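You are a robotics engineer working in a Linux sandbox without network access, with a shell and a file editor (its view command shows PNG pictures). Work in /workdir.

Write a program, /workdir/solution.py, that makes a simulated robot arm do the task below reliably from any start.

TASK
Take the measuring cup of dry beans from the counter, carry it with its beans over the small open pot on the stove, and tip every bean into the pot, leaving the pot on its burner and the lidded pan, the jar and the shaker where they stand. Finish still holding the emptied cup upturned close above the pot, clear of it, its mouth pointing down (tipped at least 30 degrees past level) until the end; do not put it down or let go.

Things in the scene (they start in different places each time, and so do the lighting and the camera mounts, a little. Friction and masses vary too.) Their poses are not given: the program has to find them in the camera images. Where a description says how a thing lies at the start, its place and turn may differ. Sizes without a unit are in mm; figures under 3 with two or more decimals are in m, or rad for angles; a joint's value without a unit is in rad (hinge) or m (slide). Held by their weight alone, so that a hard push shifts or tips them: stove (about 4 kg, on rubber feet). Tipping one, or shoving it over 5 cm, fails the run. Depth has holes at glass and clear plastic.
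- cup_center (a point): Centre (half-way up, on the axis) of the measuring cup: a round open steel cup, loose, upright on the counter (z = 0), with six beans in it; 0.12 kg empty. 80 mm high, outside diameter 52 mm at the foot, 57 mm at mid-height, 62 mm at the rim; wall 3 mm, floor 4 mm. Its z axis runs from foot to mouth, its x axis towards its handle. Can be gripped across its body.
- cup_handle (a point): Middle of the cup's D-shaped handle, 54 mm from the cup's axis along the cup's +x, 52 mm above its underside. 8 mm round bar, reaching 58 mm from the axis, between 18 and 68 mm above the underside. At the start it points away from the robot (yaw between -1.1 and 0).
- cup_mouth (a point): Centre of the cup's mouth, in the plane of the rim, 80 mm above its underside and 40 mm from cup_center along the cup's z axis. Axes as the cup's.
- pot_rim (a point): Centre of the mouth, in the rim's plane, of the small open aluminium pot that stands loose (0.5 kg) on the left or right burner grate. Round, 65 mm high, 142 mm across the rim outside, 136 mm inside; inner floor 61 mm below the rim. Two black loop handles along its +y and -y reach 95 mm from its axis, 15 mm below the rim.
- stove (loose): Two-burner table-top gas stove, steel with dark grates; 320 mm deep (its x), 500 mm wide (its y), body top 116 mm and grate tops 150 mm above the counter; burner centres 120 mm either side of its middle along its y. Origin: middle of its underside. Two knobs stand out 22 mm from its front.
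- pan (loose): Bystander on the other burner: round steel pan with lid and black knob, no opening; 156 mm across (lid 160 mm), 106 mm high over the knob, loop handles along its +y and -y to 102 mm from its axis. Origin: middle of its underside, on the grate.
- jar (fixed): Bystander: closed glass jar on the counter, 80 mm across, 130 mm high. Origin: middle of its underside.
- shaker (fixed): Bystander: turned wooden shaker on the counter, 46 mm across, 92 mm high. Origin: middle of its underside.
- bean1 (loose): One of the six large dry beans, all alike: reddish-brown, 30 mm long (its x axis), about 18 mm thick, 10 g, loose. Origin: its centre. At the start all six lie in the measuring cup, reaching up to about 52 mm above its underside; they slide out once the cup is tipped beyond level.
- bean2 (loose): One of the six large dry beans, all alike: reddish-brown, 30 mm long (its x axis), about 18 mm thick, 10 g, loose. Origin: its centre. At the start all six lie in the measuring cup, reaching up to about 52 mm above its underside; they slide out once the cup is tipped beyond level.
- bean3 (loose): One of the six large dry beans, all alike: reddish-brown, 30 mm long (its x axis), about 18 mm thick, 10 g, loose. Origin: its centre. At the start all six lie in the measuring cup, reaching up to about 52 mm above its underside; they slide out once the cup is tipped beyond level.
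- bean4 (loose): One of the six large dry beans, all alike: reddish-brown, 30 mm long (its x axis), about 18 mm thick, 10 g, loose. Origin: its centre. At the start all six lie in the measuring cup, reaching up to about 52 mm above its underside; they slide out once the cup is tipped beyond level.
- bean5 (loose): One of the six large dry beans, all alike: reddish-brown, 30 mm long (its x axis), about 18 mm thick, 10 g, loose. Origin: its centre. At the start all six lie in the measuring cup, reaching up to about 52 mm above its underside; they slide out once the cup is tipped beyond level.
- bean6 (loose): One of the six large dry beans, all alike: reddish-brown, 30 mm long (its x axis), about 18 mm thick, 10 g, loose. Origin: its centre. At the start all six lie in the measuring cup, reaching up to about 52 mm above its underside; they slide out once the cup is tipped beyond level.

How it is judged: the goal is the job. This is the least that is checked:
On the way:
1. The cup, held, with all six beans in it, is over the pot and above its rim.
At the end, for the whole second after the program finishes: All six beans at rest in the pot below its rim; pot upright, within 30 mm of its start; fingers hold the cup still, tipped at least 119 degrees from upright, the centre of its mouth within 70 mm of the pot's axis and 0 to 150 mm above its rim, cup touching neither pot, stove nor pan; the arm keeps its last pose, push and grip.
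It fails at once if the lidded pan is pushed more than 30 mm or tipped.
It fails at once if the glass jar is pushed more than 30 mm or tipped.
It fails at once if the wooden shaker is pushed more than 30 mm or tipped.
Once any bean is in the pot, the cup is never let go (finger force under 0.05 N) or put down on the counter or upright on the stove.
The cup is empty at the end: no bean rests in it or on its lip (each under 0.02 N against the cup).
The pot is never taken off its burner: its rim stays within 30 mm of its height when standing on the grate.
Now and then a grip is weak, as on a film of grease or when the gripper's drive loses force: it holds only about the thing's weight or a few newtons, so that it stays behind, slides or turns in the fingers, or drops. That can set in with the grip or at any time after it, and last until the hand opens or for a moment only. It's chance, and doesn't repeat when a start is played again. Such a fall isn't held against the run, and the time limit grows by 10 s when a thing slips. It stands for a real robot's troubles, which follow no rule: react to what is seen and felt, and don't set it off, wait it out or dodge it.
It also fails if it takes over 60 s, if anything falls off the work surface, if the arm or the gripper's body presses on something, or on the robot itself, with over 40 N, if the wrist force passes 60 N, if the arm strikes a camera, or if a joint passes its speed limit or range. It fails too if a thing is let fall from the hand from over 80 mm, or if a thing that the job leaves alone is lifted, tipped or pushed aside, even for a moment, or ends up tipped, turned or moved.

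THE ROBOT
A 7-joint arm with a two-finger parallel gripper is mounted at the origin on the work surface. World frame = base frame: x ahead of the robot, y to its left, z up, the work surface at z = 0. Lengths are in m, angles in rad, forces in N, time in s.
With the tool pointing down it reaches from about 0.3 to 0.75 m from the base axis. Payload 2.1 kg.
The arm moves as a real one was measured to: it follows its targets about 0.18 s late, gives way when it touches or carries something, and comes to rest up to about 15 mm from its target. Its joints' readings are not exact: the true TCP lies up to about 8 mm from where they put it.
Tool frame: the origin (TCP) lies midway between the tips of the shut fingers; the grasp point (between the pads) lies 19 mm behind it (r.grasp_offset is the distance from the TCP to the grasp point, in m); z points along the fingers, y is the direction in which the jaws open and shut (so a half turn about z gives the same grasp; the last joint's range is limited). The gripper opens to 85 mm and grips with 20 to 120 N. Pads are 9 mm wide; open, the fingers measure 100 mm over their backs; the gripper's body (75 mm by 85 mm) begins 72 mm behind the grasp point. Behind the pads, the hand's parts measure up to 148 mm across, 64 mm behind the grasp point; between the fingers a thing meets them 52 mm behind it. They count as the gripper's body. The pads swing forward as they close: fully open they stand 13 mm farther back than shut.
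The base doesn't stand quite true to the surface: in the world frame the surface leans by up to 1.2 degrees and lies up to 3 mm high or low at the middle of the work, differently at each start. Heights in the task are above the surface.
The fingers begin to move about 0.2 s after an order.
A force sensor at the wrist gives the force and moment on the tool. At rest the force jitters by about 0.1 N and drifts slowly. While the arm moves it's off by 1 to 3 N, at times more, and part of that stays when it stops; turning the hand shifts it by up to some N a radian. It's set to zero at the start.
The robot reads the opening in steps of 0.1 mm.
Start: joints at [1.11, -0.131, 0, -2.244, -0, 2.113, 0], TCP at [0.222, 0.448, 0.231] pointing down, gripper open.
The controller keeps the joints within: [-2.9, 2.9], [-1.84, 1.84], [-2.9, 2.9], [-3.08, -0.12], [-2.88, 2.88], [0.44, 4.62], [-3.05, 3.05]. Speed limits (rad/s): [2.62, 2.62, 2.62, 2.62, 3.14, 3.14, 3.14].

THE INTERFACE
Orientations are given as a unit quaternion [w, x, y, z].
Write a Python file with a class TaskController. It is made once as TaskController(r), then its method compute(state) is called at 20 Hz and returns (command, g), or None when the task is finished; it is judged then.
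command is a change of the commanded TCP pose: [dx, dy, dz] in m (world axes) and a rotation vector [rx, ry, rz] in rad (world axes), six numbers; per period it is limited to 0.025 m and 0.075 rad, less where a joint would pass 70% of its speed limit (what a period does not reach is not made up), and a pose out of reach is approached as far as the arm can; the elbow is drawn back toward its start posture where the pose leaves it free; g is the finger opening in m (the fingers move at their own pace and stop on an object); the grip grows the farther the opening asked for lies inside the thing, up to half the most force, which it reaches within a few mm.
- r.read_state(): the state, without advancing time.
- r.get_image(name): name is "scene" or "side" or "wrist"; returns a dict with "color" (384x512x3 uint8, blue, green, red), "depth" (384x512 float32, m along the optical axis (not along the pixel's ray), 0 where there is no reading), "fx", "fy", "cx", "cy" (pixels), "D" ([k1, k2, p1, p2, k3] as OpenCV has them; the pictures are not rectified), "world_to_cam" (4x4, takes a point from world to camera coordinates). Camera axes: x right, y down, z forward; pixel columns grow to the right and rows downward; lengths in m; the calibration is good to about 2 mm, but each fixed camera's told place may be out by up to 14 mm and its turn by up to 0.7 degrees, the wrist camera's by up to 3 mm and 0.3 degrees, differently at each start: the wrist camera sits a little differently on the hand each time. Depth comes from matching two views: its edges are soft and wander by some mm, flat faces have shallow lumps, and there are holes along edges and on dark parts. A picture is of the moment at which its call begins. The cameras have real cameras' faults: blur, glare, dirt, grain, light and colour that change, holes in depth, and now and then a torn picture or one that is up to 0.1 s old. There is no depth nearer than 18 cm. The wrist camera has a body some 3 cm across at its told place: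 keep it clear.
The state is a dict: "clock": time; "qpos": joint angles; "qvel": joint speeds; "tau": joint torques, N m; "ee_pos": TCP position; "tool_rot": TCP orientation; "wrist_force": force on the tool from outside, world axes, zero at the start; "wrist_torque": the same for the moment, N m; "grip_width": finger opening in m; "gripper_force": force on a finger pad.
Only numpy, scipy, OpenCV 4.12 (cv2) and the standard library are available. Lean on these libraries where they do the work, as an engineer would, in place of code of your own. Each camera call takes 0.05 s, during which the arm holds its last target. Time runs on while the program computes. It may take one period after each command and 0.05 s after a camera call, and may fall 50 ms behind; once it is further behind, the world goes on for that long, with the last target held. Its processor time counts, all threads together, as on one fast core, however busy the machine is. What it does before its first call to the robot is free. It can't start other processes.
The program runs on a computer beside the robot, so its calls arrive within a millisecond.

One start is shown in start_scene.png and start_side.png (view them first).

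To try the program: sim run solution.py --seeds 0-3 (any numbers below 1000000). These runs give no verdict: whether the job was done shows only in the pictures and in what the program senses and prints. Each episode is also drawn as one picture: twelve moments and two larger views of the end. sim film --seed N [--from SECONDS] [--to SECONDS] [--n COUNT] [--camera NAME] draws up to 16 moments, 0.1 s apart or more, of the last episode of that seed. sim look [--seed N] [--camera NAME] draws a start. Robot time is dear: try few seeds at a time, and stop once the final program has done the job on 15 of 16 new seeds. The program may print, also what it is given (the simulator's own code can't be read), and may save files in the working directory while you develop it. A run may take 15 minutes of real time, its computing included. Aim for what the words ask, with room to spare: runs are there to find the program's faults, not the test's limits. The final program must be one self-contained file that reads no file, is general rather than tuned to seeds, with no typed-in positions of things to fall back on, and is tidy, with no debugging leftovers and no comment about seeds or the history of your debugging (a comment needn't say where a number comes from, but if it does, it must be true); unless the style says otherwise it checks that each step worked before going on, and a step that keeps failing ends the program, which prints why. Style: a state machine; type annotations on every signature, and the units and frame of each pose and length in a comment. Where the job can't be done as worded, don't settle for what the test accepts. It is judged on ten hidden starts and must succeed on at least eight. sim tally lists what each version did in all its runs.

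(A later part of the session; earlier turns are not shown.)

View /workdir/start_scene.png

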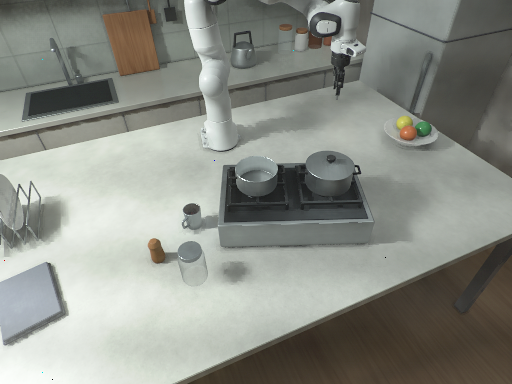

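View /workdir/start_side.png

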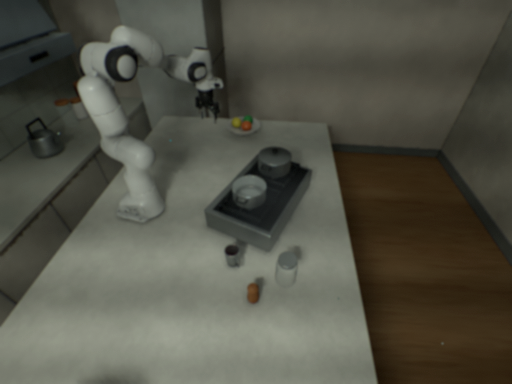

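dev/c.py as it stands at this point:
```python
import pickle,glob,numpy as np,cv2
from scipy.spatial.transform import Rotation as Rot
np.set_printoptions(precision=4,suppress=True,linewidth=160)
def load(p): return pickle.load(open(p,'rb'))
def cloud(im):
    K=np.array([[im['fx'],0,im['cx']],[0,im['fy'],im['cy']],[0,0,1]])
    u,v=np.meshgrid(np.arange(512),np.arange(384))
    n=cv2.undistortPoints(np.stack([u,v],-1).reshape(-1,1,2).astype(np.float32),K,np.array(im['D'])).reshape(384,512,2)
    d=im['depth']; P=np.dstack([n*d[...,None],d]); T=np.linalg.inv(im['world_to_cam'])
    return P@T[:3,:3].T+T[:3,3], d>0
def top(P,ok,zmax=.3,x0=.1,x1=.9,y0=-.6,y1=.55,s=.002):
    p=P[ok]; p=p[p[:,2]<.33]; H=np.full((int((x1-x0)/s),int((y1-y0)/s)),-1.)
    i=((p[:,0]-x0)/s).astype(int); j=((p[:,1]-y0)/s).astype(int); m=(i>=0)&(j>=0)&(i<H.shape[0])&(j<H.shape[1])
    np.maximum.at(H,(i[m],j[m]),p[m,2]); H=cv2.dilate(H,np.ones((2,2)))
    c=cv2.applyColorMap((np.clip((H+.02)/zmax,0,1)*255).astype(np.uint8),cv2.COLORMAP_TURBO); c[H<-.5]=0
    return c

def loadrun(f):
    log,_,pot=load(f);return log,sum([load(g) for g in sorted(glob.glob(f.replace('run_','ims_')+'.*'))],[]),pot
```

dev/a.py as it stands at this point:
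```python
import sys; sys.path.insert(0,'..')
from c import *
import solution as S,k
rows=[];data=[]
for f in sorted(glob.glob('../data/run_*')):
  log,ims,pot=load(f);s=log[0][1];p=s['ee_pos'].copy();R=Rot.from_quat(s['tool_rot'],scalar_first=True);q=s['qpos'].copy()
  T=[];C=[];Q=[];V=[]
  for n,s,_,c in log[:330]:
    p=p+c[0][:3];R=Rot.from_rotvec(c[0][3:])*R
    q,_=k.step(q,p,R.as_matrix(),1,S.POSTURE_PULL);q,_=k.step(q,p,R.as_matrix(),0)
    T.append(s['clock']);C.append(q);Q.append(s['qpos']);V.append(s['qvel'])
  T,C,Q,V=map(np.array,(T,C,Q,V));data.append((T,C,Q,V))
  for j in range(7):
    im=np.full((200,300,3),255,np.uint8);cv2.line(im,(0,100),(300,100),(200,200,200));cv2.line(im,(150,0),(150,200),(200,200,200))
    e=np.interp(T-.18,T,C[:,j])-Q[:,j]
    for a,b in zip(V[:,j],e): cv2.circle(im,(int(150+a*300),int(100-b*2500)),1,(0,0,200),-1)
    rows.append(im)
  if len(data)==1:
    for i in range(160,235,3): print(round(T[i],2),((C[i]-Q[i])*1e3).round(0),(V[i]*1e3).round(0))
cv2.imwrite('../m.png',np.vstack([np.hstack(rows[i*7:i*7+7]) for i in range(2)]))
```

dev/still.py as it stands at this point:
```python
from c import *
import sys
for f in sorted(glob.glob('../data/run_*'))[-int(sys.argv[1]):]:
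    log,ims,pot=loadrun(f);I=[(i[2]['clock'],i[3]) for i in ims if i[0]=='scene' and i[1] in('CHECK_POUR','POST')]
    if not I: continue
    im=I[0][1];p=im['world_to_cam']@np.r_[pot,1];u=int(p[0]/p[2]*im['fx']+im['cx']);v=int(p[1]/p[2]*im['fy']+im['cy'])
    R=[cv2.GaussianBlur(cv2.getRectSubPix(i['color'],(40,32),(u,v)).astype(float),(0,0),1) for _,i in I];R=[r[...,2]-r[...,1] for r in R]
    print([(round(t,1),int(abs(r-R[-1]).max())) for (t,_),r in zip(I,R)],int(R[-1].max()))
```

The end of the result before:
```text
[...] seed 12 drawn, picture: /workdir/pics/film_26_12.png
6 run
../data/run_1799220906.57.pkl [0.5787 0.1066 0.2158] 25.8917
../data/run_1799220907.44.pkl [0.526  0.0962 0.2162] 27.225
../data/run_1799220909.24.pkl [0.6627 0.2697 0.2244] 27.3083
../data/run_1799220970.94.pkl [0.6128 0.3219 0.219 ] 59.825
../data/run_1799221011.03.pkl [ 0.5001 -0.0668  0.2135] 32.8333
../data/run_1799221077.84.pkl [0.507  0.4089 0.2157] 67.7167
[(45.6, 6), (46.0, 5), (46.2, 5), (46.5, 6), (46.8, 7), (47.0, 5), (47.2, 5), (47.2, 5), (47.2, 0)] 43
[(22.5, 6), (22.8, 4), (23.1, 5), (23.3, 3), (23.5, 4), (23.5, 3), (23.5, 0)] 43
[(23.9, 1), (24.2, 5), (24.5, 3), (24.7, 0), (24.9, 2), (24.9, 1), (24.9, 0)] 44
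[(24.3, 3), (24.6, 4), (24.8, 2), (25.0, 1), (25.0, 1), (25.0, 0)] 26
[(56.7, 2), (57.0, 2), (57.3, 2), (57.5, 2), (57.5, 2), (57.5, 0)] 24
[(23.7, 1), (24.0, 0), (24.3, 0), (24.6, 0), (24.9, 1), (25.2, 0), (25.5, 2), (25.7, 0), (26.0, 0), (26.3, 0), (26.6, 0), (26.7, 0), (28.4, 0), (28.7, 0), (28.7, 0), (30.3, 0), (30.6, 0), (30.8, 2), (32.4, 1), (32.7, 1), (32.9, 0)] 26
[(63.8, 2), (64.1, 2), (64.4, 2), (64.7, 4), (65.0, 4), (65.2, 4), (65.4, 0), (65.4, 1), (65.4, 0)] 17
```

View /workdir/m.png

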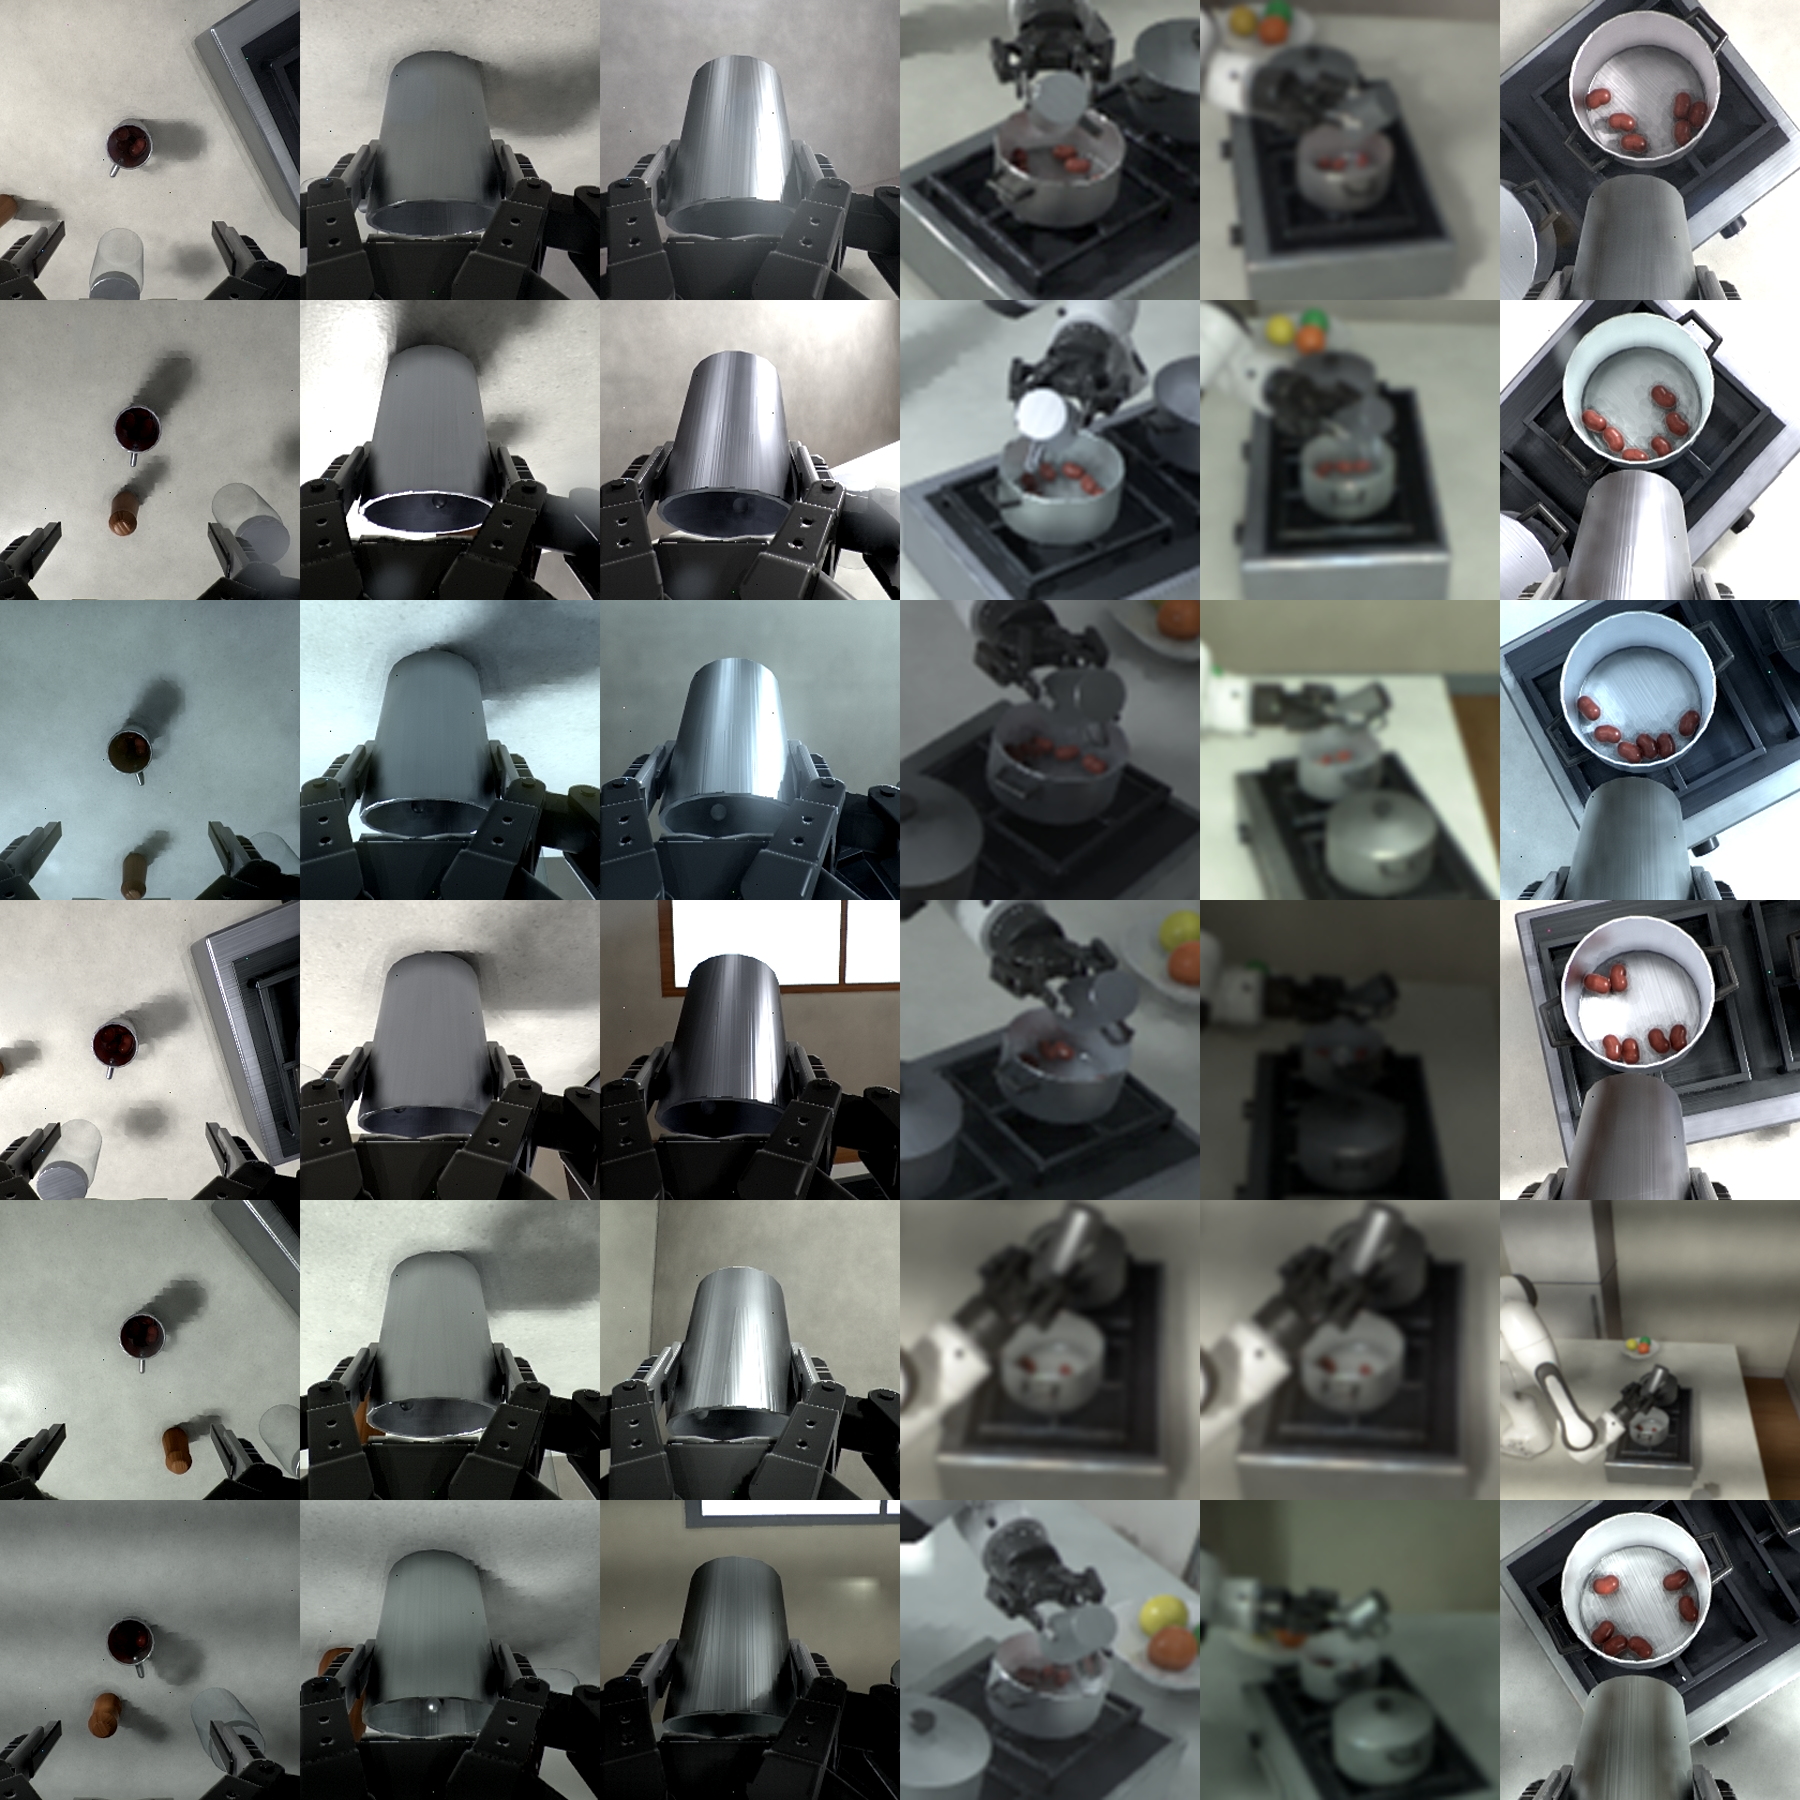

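```bash
cd /workdir/dev; python3 tr.py $(ls ../data/run_* | tail -3) | cut -c1-1500; cat > z.py <<'E'
from c import *
fs=sorted(glob.glob('../data/run_*'));o=[]
for f,ts in((fs[-2],(17.5,19.2,19.7,20.3,21,26)),(fs[-1],(25.3,25.9,26.6,50.7,52,55.6))):
    log,ims,pot=loadrun(f);I=[i for i in ims if i[0]=='wrist']
    r=[];d=[]
    for t in ts:
        i=min(I,key=lambda i:abs(i[2]['clock']-t));v=cv2.resize((255*(i[3]['color'][130:345,155:345]/255.)**.6).astype(np.uint8),None,fx=1.75,fy=1.75,interpolation=cv2.INTER_CUBIC)
        cv2.putText(v,f"{i[2]['clock']:.1f} {i[2]['grip_width']*1e3:.1f}",(2,14),0,.5,(0,0,255));r.append(v)
        D=i[3]['depth'][130:345,155:345];d.append(cv2.resize(cv2.applyColorMap((np.clip((D-.17)/.1,0,1)*255).astype(np.uint8),cv2.COLORMAP_TURBO)*(D>0)[...,None].astype(np.uint8),None,fx=1.75,fy=1.75))
    o+=[np.hstack(r),np.hstack(d)[:190]]
cv2.imwrite('../m2.png',np.vstack(o))
E
python3 z.py
```

View /workdir/m.png

View /workdir/m2.png

```text
../data/run_1799220970.94.pkl
  10.0 GRIP 85.0 0.0 0.034;  10.25 GRIP 79.1 0.0 0.034;  10.3 GRIP 71.6 0.0 0.034;  10.35 GRIP 64.1 0.3 0.033;  10.4 GRIP 57.2 51.0 0.034;  10.45 GRIP 56.6 66.6 0.035;  12.16 RELEASE 62.6 0.0 0.034;  12.21 RELEASE 70.0 0.0 0.034;  12.26 RELEASE 77.6 0.0 0.033;  12.31 RELEASE 84.3 0.0 0.033;  12.36 RELEASE 85.0 0.0 0.033;  21.44 GRIP 79.1 0.0 0.036;  21.49 GRIP 71.6 0.0 0.036;  21.54 GRIP 64.1 0.0 0.036;  21.59 GRIP 57.3 60.2 0.036;  21.64 GRIP 57.2 64.6 0.037;  23.34 RELEASE 63.1 0.0 0.036;  23.39 RELEASE 70.6 0.0 0.035;  23.44 RELEASE 78.1 0.0 0.033;  23.49 RELEASE 84.4 0.0 0.032;  23.54 RELEASE 85.0 0.0 0.031;  32.54 GRIP 79.1 0.0 0.036;  32.59 GRIP 71.6 0.0 0.036;  32.64 GRIP 64.1 0.0 0.037;  32.69 GRIP 57.3 60.3 0.037;  32.74 GRIP 57.2 64.6 0.038;  33.29 PUT_BACK 55.4 65.5 0.037;  34.34 RELEASE 61.4 0.0 0.037;  34.39 RELEASE 68.9 0.0 0.036;  34.44 RELEASE 76.4 0.0 0.035;  34.49 RELEASE 83.7 0.0 0.035;  34.54 RELEASE 85.0 0.0 0.034;  43.58 GRIP 79.1 0.0 0.035;  43.62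 GRIP 71.6 0.0 0.035;  43.67 GRIP 64.1 0.2 0.035;  43.73 GRIP 57.2 49.1 0.036;  43.77 GRIP 56.5 66.1 0.037;  54.77 TIP 56.3 62.8 0.292;
 err [0. 1. 9. 7. 7. 6. 4. 0. 3. 4. 4. 3. 3. 1. 1. 1.]
[ 0.8722  0.0505 -0.001 ]
[ 0.8717  0.0505 -0.001 ]
[ 0.8709  0.0505 -0.001 ]
[ 0.8721  0.0505 -0.001 ]
../data/run_1799221011.03.pkl
  8.98 GRIP 85.0 0.0 0.036;  9.23 GRIP 79.1 0.0 0.037;  9.28 GRIP 71.6 0.0 0.037;  9.33 GRIP 64.1 0.9 0.036;  9.38 GRIP 57.2 53.8 0.037;  9.43 GRIP 56.9 64.9 0.038;  19.53 TIP 56.6 62.9 0.282;  20.88 TIP 54.2 67.8 0.313;
 err [ 1.  1.  7.  5.  5.  4.  3.  6.  6.  5.  7. 16.  3.  2.  2. 11. 19. 19.  3.  1.  1.  2.  2.  3.  1.  1.  1.  0.  1.  0.  0.  1.  0.  0.  0.  0.  0.  0.  0.
  0.  0.  0.  0.  0.  0.  0.  0.  0.  0.]
[ 0.8674  0.0505 -0.001 ]
../data/run_1799221077.84.pkl
  10.24 GRIP 85.0 0.0 0.04;  10.49 GRIP 79.1 0.0 0.04;  10.54 GRIP 71.6 0.0 0.04;  10.59 GRIP 64.1 0.0 0.04;  10.64 GRIP 57.1 44.3 0.04;  10.69 GRIP 56.2 65.7 0.042;  15.59 RELEASE 62.2 0.0 0.041;  15.64 RELEASE 69.6 0.0 0.041;  15.69 RELEASE 77.1 0.0 0.041;  15.74 RELEASE 84.2 0.0 0.041;  15.79 RELEASE 85.0 0.0 0.041;  24.52 GRIP 79.1 0.0 0.041;  24.57 GRIP 71.6 0.0 0.041;  24.62 GRIP 64.1 0.0 0.041;  24.67 GRIP 57.1 42.3 0.041;  24.72 GRIP 56.1 65.6 0.043;  26.07 PUT_BACK 54.5 67.1 0.054;  27.02 RELEASE 60.5 0.0 0.042;  27.07 RELEASE 67.9 0.0 0.042;  27.12 RELEASE 75.4 0.0 0.041;  27.17 RELEASE 82.9 0.0 0.041;  27.22 RELEASE 85.0 0.0 0.041;  37.22 GRIP 79.1 0.0 0.041;  37.27 GRIP 71.6 0.0 0.041;  37.32 GRIP 64.1 0.0 0.041;  37.37 GRIP 57.2 51.7 0.042;  37.42 GRIP 56.6 66.9 0.043;  40.32 RELEASE 62.6 0.0 0.042;  40.37 RELEASE 70.0 0.0 0.041;  40.42 RELEASE 77.6 0.0 0.04;  40.47 RELEASE 84.3 0.0 0.039;  40.52 RELEASE 85.0 0.0 0.039;  49.27 GRIP 79.1 0.0 0.04;  49.32 GRIP 71.6 0.0 0.04;  49.37 GRIP 64.1 0.0 0.04;  49.42 GRIP 56.9 27.7 0.04;  49.47 GRIP 55.7 64.6 0.041;  50.82 CARRY 54.6 65.2 0.054;
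 err [1. 5. 5. 6. 3. 5. 3. 2. 3. 4. 5. 2. 3. 2. 1. 3. 3. 3. 2. 2.]
[ 0.8725  0.0505 -0.001 ]
[ 0.8711  0.0505 -0.001 ]
[ 0.8686  0.0505 -0.001 ]
[ 0.8736  0.0505 -0.001 ]
```

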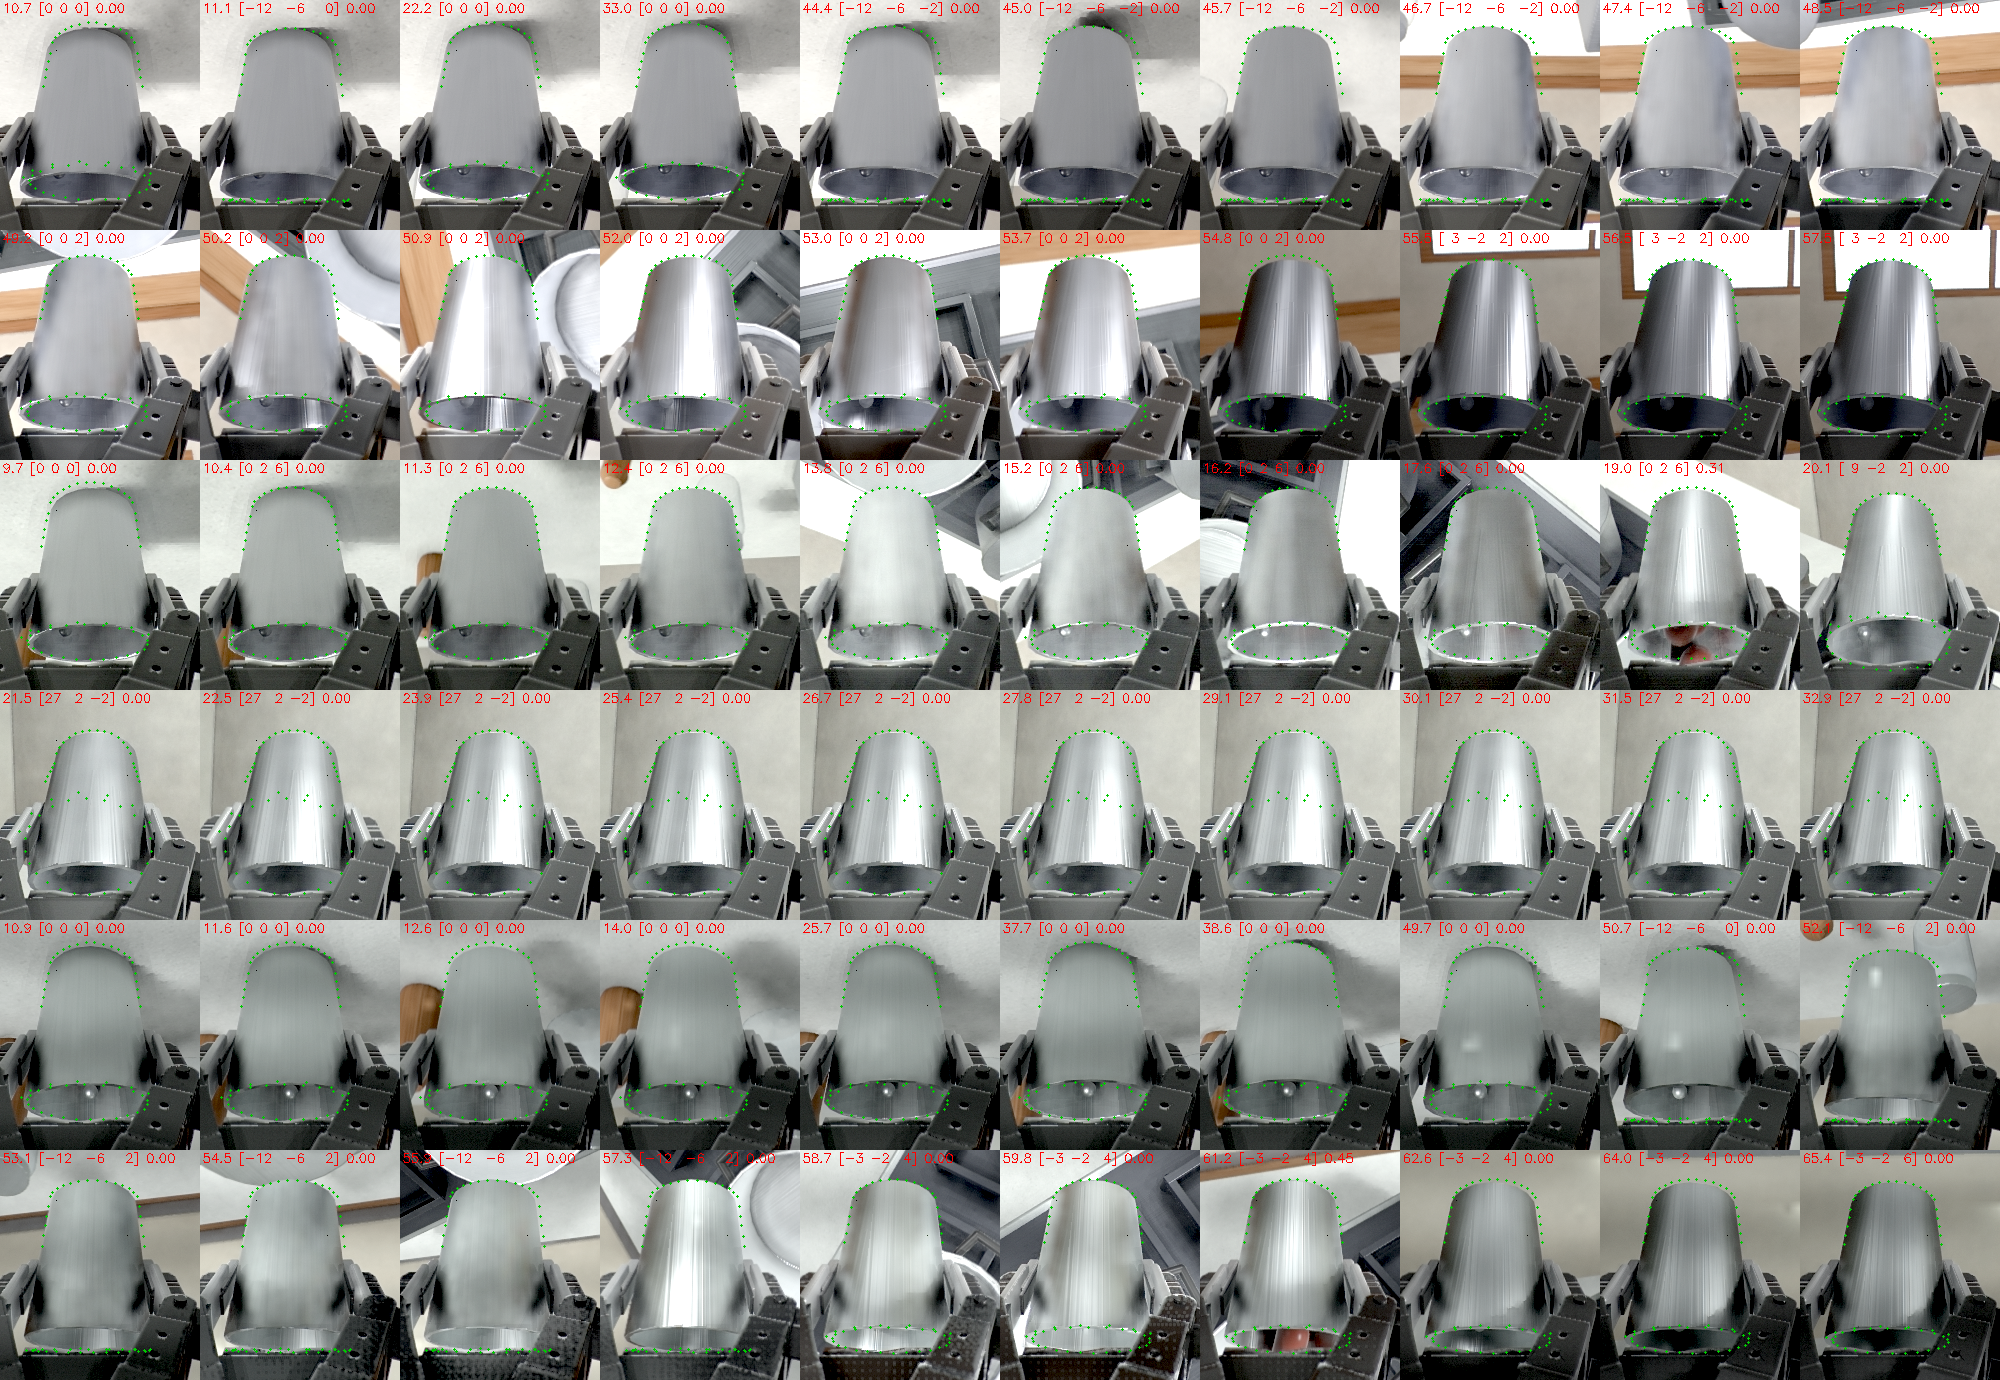

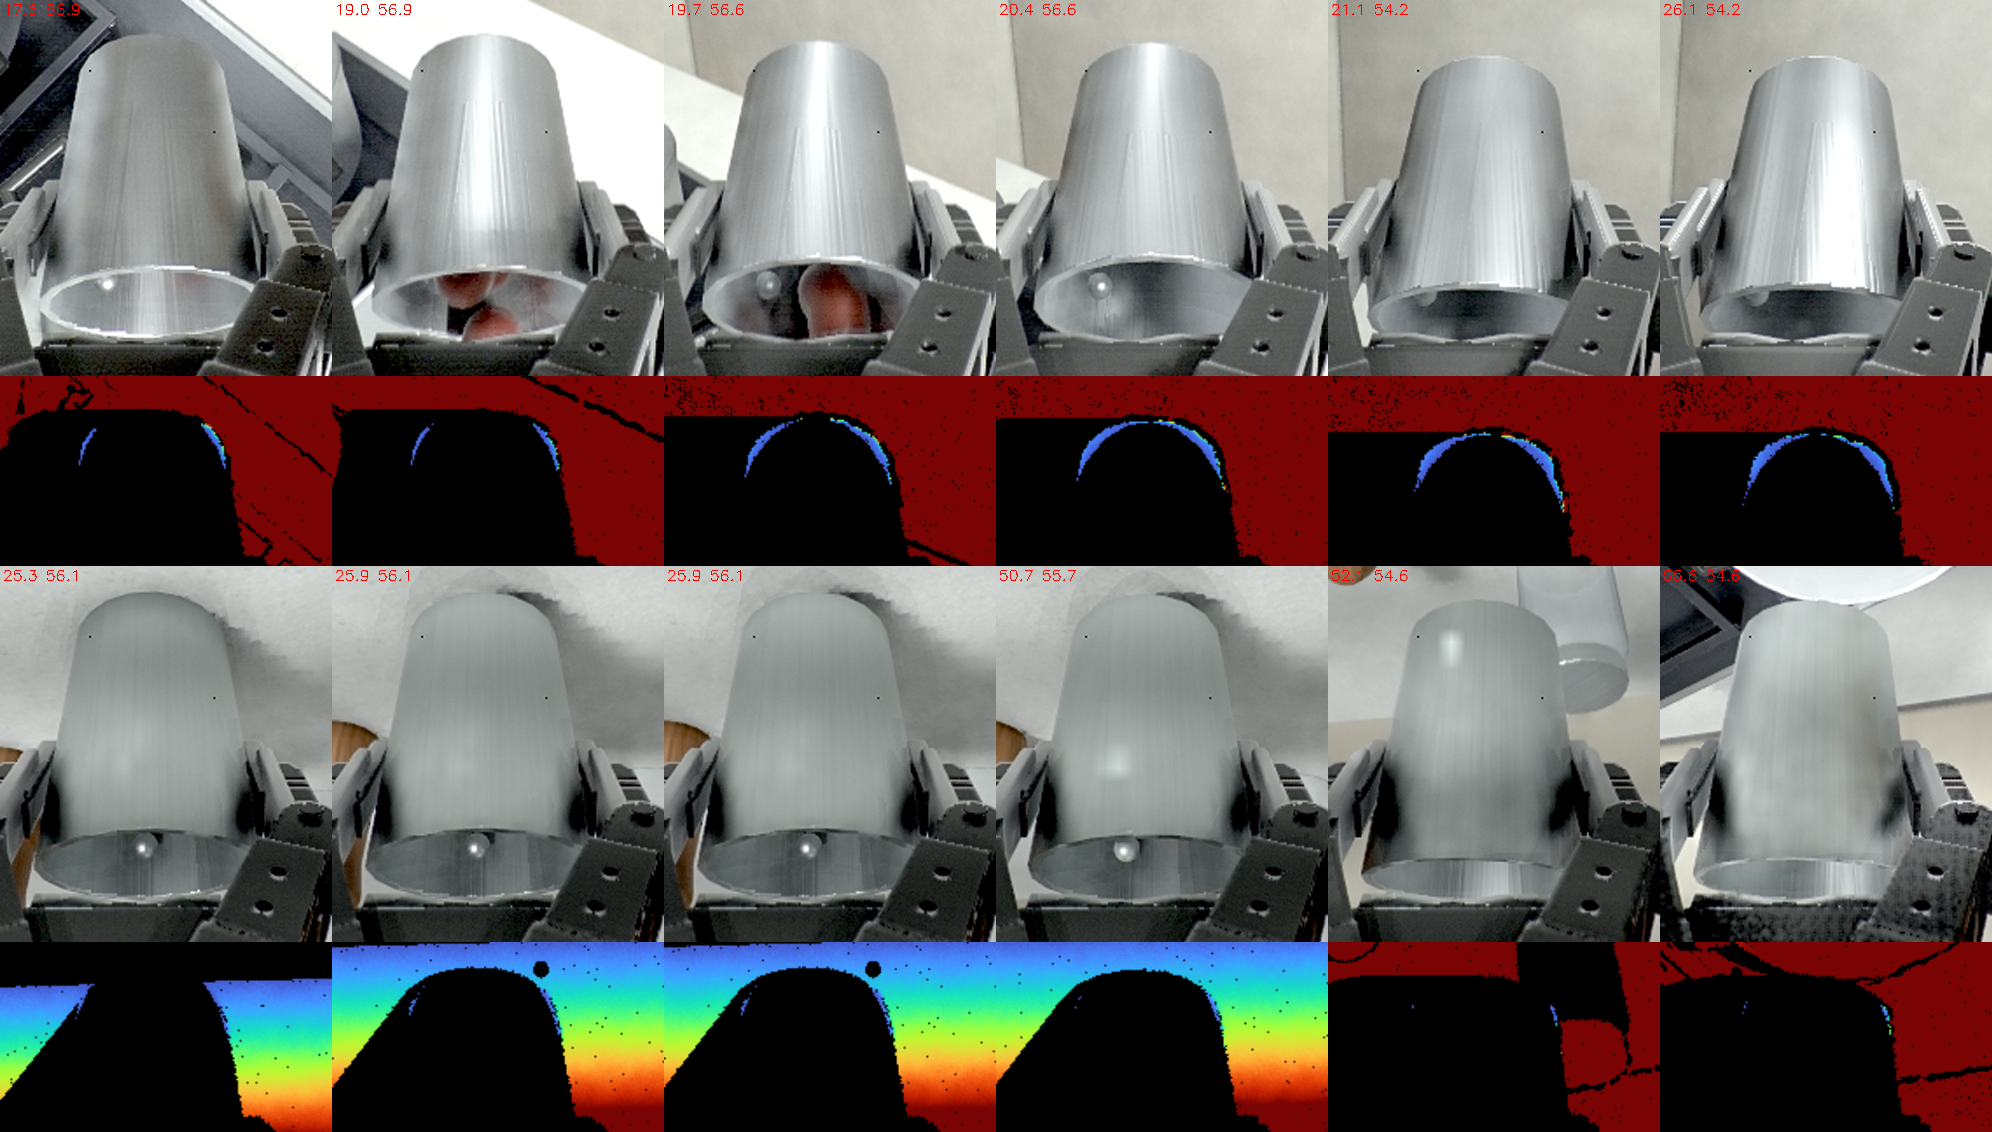

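```bash
cd /workdir/dev; cat > a.py <<'E'
from c import *
for f in sorted(glob.glob('../data/run_*')):
    log,_,_=load(f);print(f)
    for i in range(3,len(log)-3):
        a,b=log[i-1],log[i];dt=b[1]['clock']-a[1]['clock'];dw=(b[1]['grip_width']-a[1]['grip_width'])*1e3
        if a[1]['gripper_force']>60 and b[1]['gripper_force']>30 and a[0]!='POST' and (dt>.11 and dt!=.15 or abs(dw)>1):
            print('  ',a[0],b[0],round(a[1]['clock'],2),'dt',round(dt,3),'dw',round(dw,1))
            if abs(dw)>1:
                for l in log[i-3:i+3]: print('        ',round(l[1]['clock'],3),l[1]['wrist_force'].round(1),l[1]['wrist_torque'].round(2),round(l[1]['gripper_force'],1),l[1]['ee_pos'].round(4),(l[3][0]*1e3).round(1))
E
python3 a.py
```

```text
../data/run_1799220516.97.pkl
   LIFT LIFT 11.06 dt 0.208 dw 0.0
   CARRY CARRY 12.07 dt 0.15 dw 0.0
../data/run_1799220525.46.pkl
   LIFT LIFT 11.35 dt 0.2 dw 0.0
   CARRY CARRY 12.35 dt 0.15 dw 0.0
../data/run_1799220528.00.pkl
   LIFT LIFT 10.17 dt 0.15 dw 0.0
   CARRY CARRY 11.12 dt 0.15 dw 0.0
   CARRY CARRY 11.27 dt 0.05 dw -1.4
         11.067 [ 0.2 -0.5 -1.6] [1.18 0.04 0.06] 65.5 [ 0.4411 -0.2021  0.0466] [-1.1  0.1 -1.2  1.6  1.9 -2.3]
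         11.117 [ 0.4 -0.6 -1.6] [1.17 0.05 0.06] 65.5 [ 0.4405 -0.2023  0.0476] [-0.   0.3  0.8  1.5  0.5 -1.6]
         11.267 [-0.8 -0.8 -2.6] [1.24 0.1  0.01] 65.5 [ 0.4351 -0.2029  0.046 ] [ 5.2  0.7  4.8  0.6 -7.3  1.7]
         11.317 [-1.2 -1.  -2. ] [1.12 0.09 0.  ] 66.0 [ 0.4337 -0.2027  0.0451] [ 1.4 -0.2  5.8 -1.1 -1.6  0.8]
         11.367 [-1.1 -0.4 -2.2] [ 1.29  0.17 -0.04] 66.0 [ 0.4329 -0.2027  0.0448] [ 0.9  0.1  8.6 -0.6 -1.2  1.8]
         11.417 [-0.5 -1.1 -2.7] [ 1.25  0.11 -0.  ] 66.0 [ 0.4328 -0.2024  0.0451] [ 0.2 -0.2  9.  -1.3 -0.6  2. ]
../data/run_1799220802.95.pkl
   LIFT LIFT 9.94 dt 0.15 dw 0.0
   CARRY CARRY 10.89 dt 0.15 dw 0.0
   LIFT LIFT 34.0 dt 0.15 dw 0.0
   CARRY CARRY 34.95 dt 0.15 dw 0.0
../data/run_1799220906.57.pkl
   LIFT LIFT 10.59 dt 0.2 dw 0.0
   CARRY CARRY 11.59 dt 0.15 dw 0.0
../data/run_1799220907.44.pkl
   LIFT LIFT 10.32 dt 0.15 dw 0.0
   CARRY CARRY 11.28 dt 0.15 dw 0.0
   CHECK_POUR CHECK_POUR 24.23 dt 0.15 dw 0.0
../data/run_1799220909.24.pkl
   LIFT LIFT 10.81 dt 0.15 dw 0.0
   CARRY CARRY 11.76 dt 0.15 dw 0.0
../data/run_1799220970.94.pkl
   LIFT LIFT 10.7 dt 0.208 dw 0.0
   LIFT LIFT 21.89 dt 0.15 dw 0.0
   LIFT LIFT 32.99 dt 0.15 dw 0.0
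   LIFT PUT_BACK 33.24 dt 0.05 dw -1.8
         33.142 [-0.1  0.5  1.7] [0.22 0.73 0.05] 64.6 [ 0.5879 -0.1985  0.0374] [-0.4  0.2  0.8  0.5  0.8 -0.2]
         33.192 [-0.   0.3  1.4] [0.22 0.76 0.06] 64.5 [ 0.5879 -0.1986  0.0374] [-0.3  0.1  1.3  0.5  0.3 -0.2]
         33.242 [0.2 0.7 1.2] [0.24 0.8  0.06] 64.5 [ 0.5879 -0.1986  0.0374] [-0.3  0.1  2.   0.6  0.2 -0.2]
         33.292 [ 0.4  0.5 -0.7] [0.16 0.99 0.05] 65.5 [ 0.5879 -0.1985  0.0373] [-0.2  0.1 -0.1  0.3  0.3 -0.4]
         33.342 [ 0.4  0.7 -0. ] [0.17 0.85 0.05] 65.5 [ 0.5878 -0.1986  0.0372] [-0.2  0.2 -0.1  0.7 -0.1 -0.1]
         33.392 [ 0.3  0.5 -0.1] [0.12 0.9  0.02] 65.5 [ 0.5878 -0.1986  0.0373] [-0.3  0.1 -0.3  0.7  0.2 -0.2]
   LIFT LIFT 44.02 dt 0.15 dw 0.0
   CARRY CARRY 44.98 dt 0.15 dw 0.0
../data/run_1799221011.03.pkl
   LIFT LIFT 9.68 dt 0.15 dw 0.0
   CARRY CARRY 10.63 dt 0.15 dw 0.0
   TIP TIP 20.78 dt 0.1 dw -2.5
         20.683 [-1.2 -0.4 -3.1] [-1.29  1.4  -0.05] 62.7 [ 0.5388 -0.0299  0.2982] [ -0.2  -0.1   6.1  15.  -17.7   1.2]
         20.733 [-1.3 -0.7 -3.5] [-1.3   1.41 -0.02] 62.6 [ 0.5387 -0.0301  0.3005] [-0.  -0.3  1.8  0.7 -1.5  0.7]
         20.783 [-1.4 -0.5 -3.3] [-1.26  1.36 -0.02] 62.6 [ 0.5385 -0.0299  0.3046] [-0.1 -0.5 -0.7 -4.2  4.3  0.1]
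         20.883 [-1.7  0.9 -0.6] [-0.76  0.72  0.23] 67.8 [ 0.5383 -0.0297  0.3131] [-0.3 -0.9 -1.2 -0.8  2.2 -0.4]
         20.933 [-1.2  0.1 -1.8] [-1.12  1.22 -0.01] 67.7 [ 0.5382 -0.0299  0.3154] [-0.1 -0.2  0.3  2.7 -2.3  0.3]
         20.983 [-0.9  0.  -1.5] [-1.15  1.25 -0.01] 67.8 [ 0.538  -0.0302  0.3166] [ 0.   0.   0.8  4.3 -4.2  0.5]
   CHECK_POUR CHECK_POUR 24.63 dt 0.15 dw 0.0
   CHECK_POUR CHECK_POUR 26.08 dt 0.15 dw 0.0
   TIP TIP 26.73 dt 0.25 dw 0.0
   TIP TIP 28.73 dt 0.3 dw 0.0
   TIP TIP 30.83 dt 0.25 dw 0.0
../data/run_1799221077.84.pkl
   LIFT LIFT 10.94 dt 0.15 dw 0.0
   CARRY CARRY 11.89 dt 0.15 dw 0.0
   LIFT LIFT 24.97 dt 0.15 dw 0.0
   CARRY PUT_BACK 25.92 dt 0.15 dw -1.6
         25.817 [-0.1  0.6 -2. ] [ 0.24  1.17 -0.01] 65.7 [ 0.5675 -0.3246  0.0491] [-1.4  0.7 -0.7  0.9  2.6 -1. ]
         25.867 [ 0.4  0.8 -1.7] [ 0.22  1.13 -0.02] 65.7 [ 0.5681 -0.325   0.0513] [-1.2  0.7 -1.1  0.7  2.7  0.4]
         25.917 [ 0.2  0.9 -1.5] [ 0.22  1.13 -0.02] 65.7 [ 0.5681 -0.3253  0.053 ] [-0.6  0.6  0.2  0.6  1.9  1.5]
         26.067 [-0.2  0.8 -1.7] [ 0.24  1.17 -0.02] 67.1 [ 0.5656 -0.3244  0.0544] [ 2.3 -0.6 -1.8 -0.8 -1.7  3.8]
         26.117 [ 0.3  0.4 -2.2] [0.3  1.23 0.04] 67.0 [ 0.5648 -0.3238  0.0541] [ 0.6 -0.3 -0.6 -0.3 -0.7  0.2]
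         26.167 [ 0.2  0.2 -1.7] [ 0.27  1.24 -0.  ] 67.0 [ 0.5641 -0.3233  0.0537] [ 0.6 -0.3  0.8 -0.1 -1.2 -0.7]
   LIFT LIFT 37.67 dt 0.15 dw 0.0
   CARRY CARRY 38.62 dt 0.15 dw 0.0
   LIFT LIFT 49.72 dt 0.15 dw 0.0
   CARRY CARRY 50.67 dt 0.15 dw -1.1
         50.567 [ 0.3  0.8 -1.4] [ 0.16  1.17 -0.01] 64.6 [ 0.5617 -0.318   0.0508] [-1.6  0.8 -1.3  2.3  3.5 -1.7]
         50.617 [ 0.9  0.6 -1. ] [ 0.17  1.13 -0.02] 64.6 [ 0.5626 -0.3184  0.0531] [-1.4  0.8 -1.5  1.1  3.5  0.2]
         50.667 [ 0.4  0.2 -1.2] [ 0.16  1.11 -0.02] 64.6 [ 0.5626 -0.3186  0.0546] [-0.7  0.6  0.3 -0.1  2.1  1.9]
         50.817 [-0.3  0.1 -1.2] [ 0.19  1.2  -0.01] 65.2 [ 0.5594 -0.3176  0.0539] [ 2.9 -0.6  3.9 -3.7 -4.7  5.1]
         50.867 [ 0.5  0.6 -1.9] [0.2 1.2 0. ] 65.2 [ 0.5584 -0.3171  0.0529] [ 0.9 -0.3  5.8 -0.9 -1.7  0.3]
         50.917 [-0.4  0.8 -2.2] [0.21 1.28 0.01] 65.2 [ 0.5575 -0.3166  0.0522] [ 0.8 -0.2  9.  -0.3 -2.  -0.8]
```

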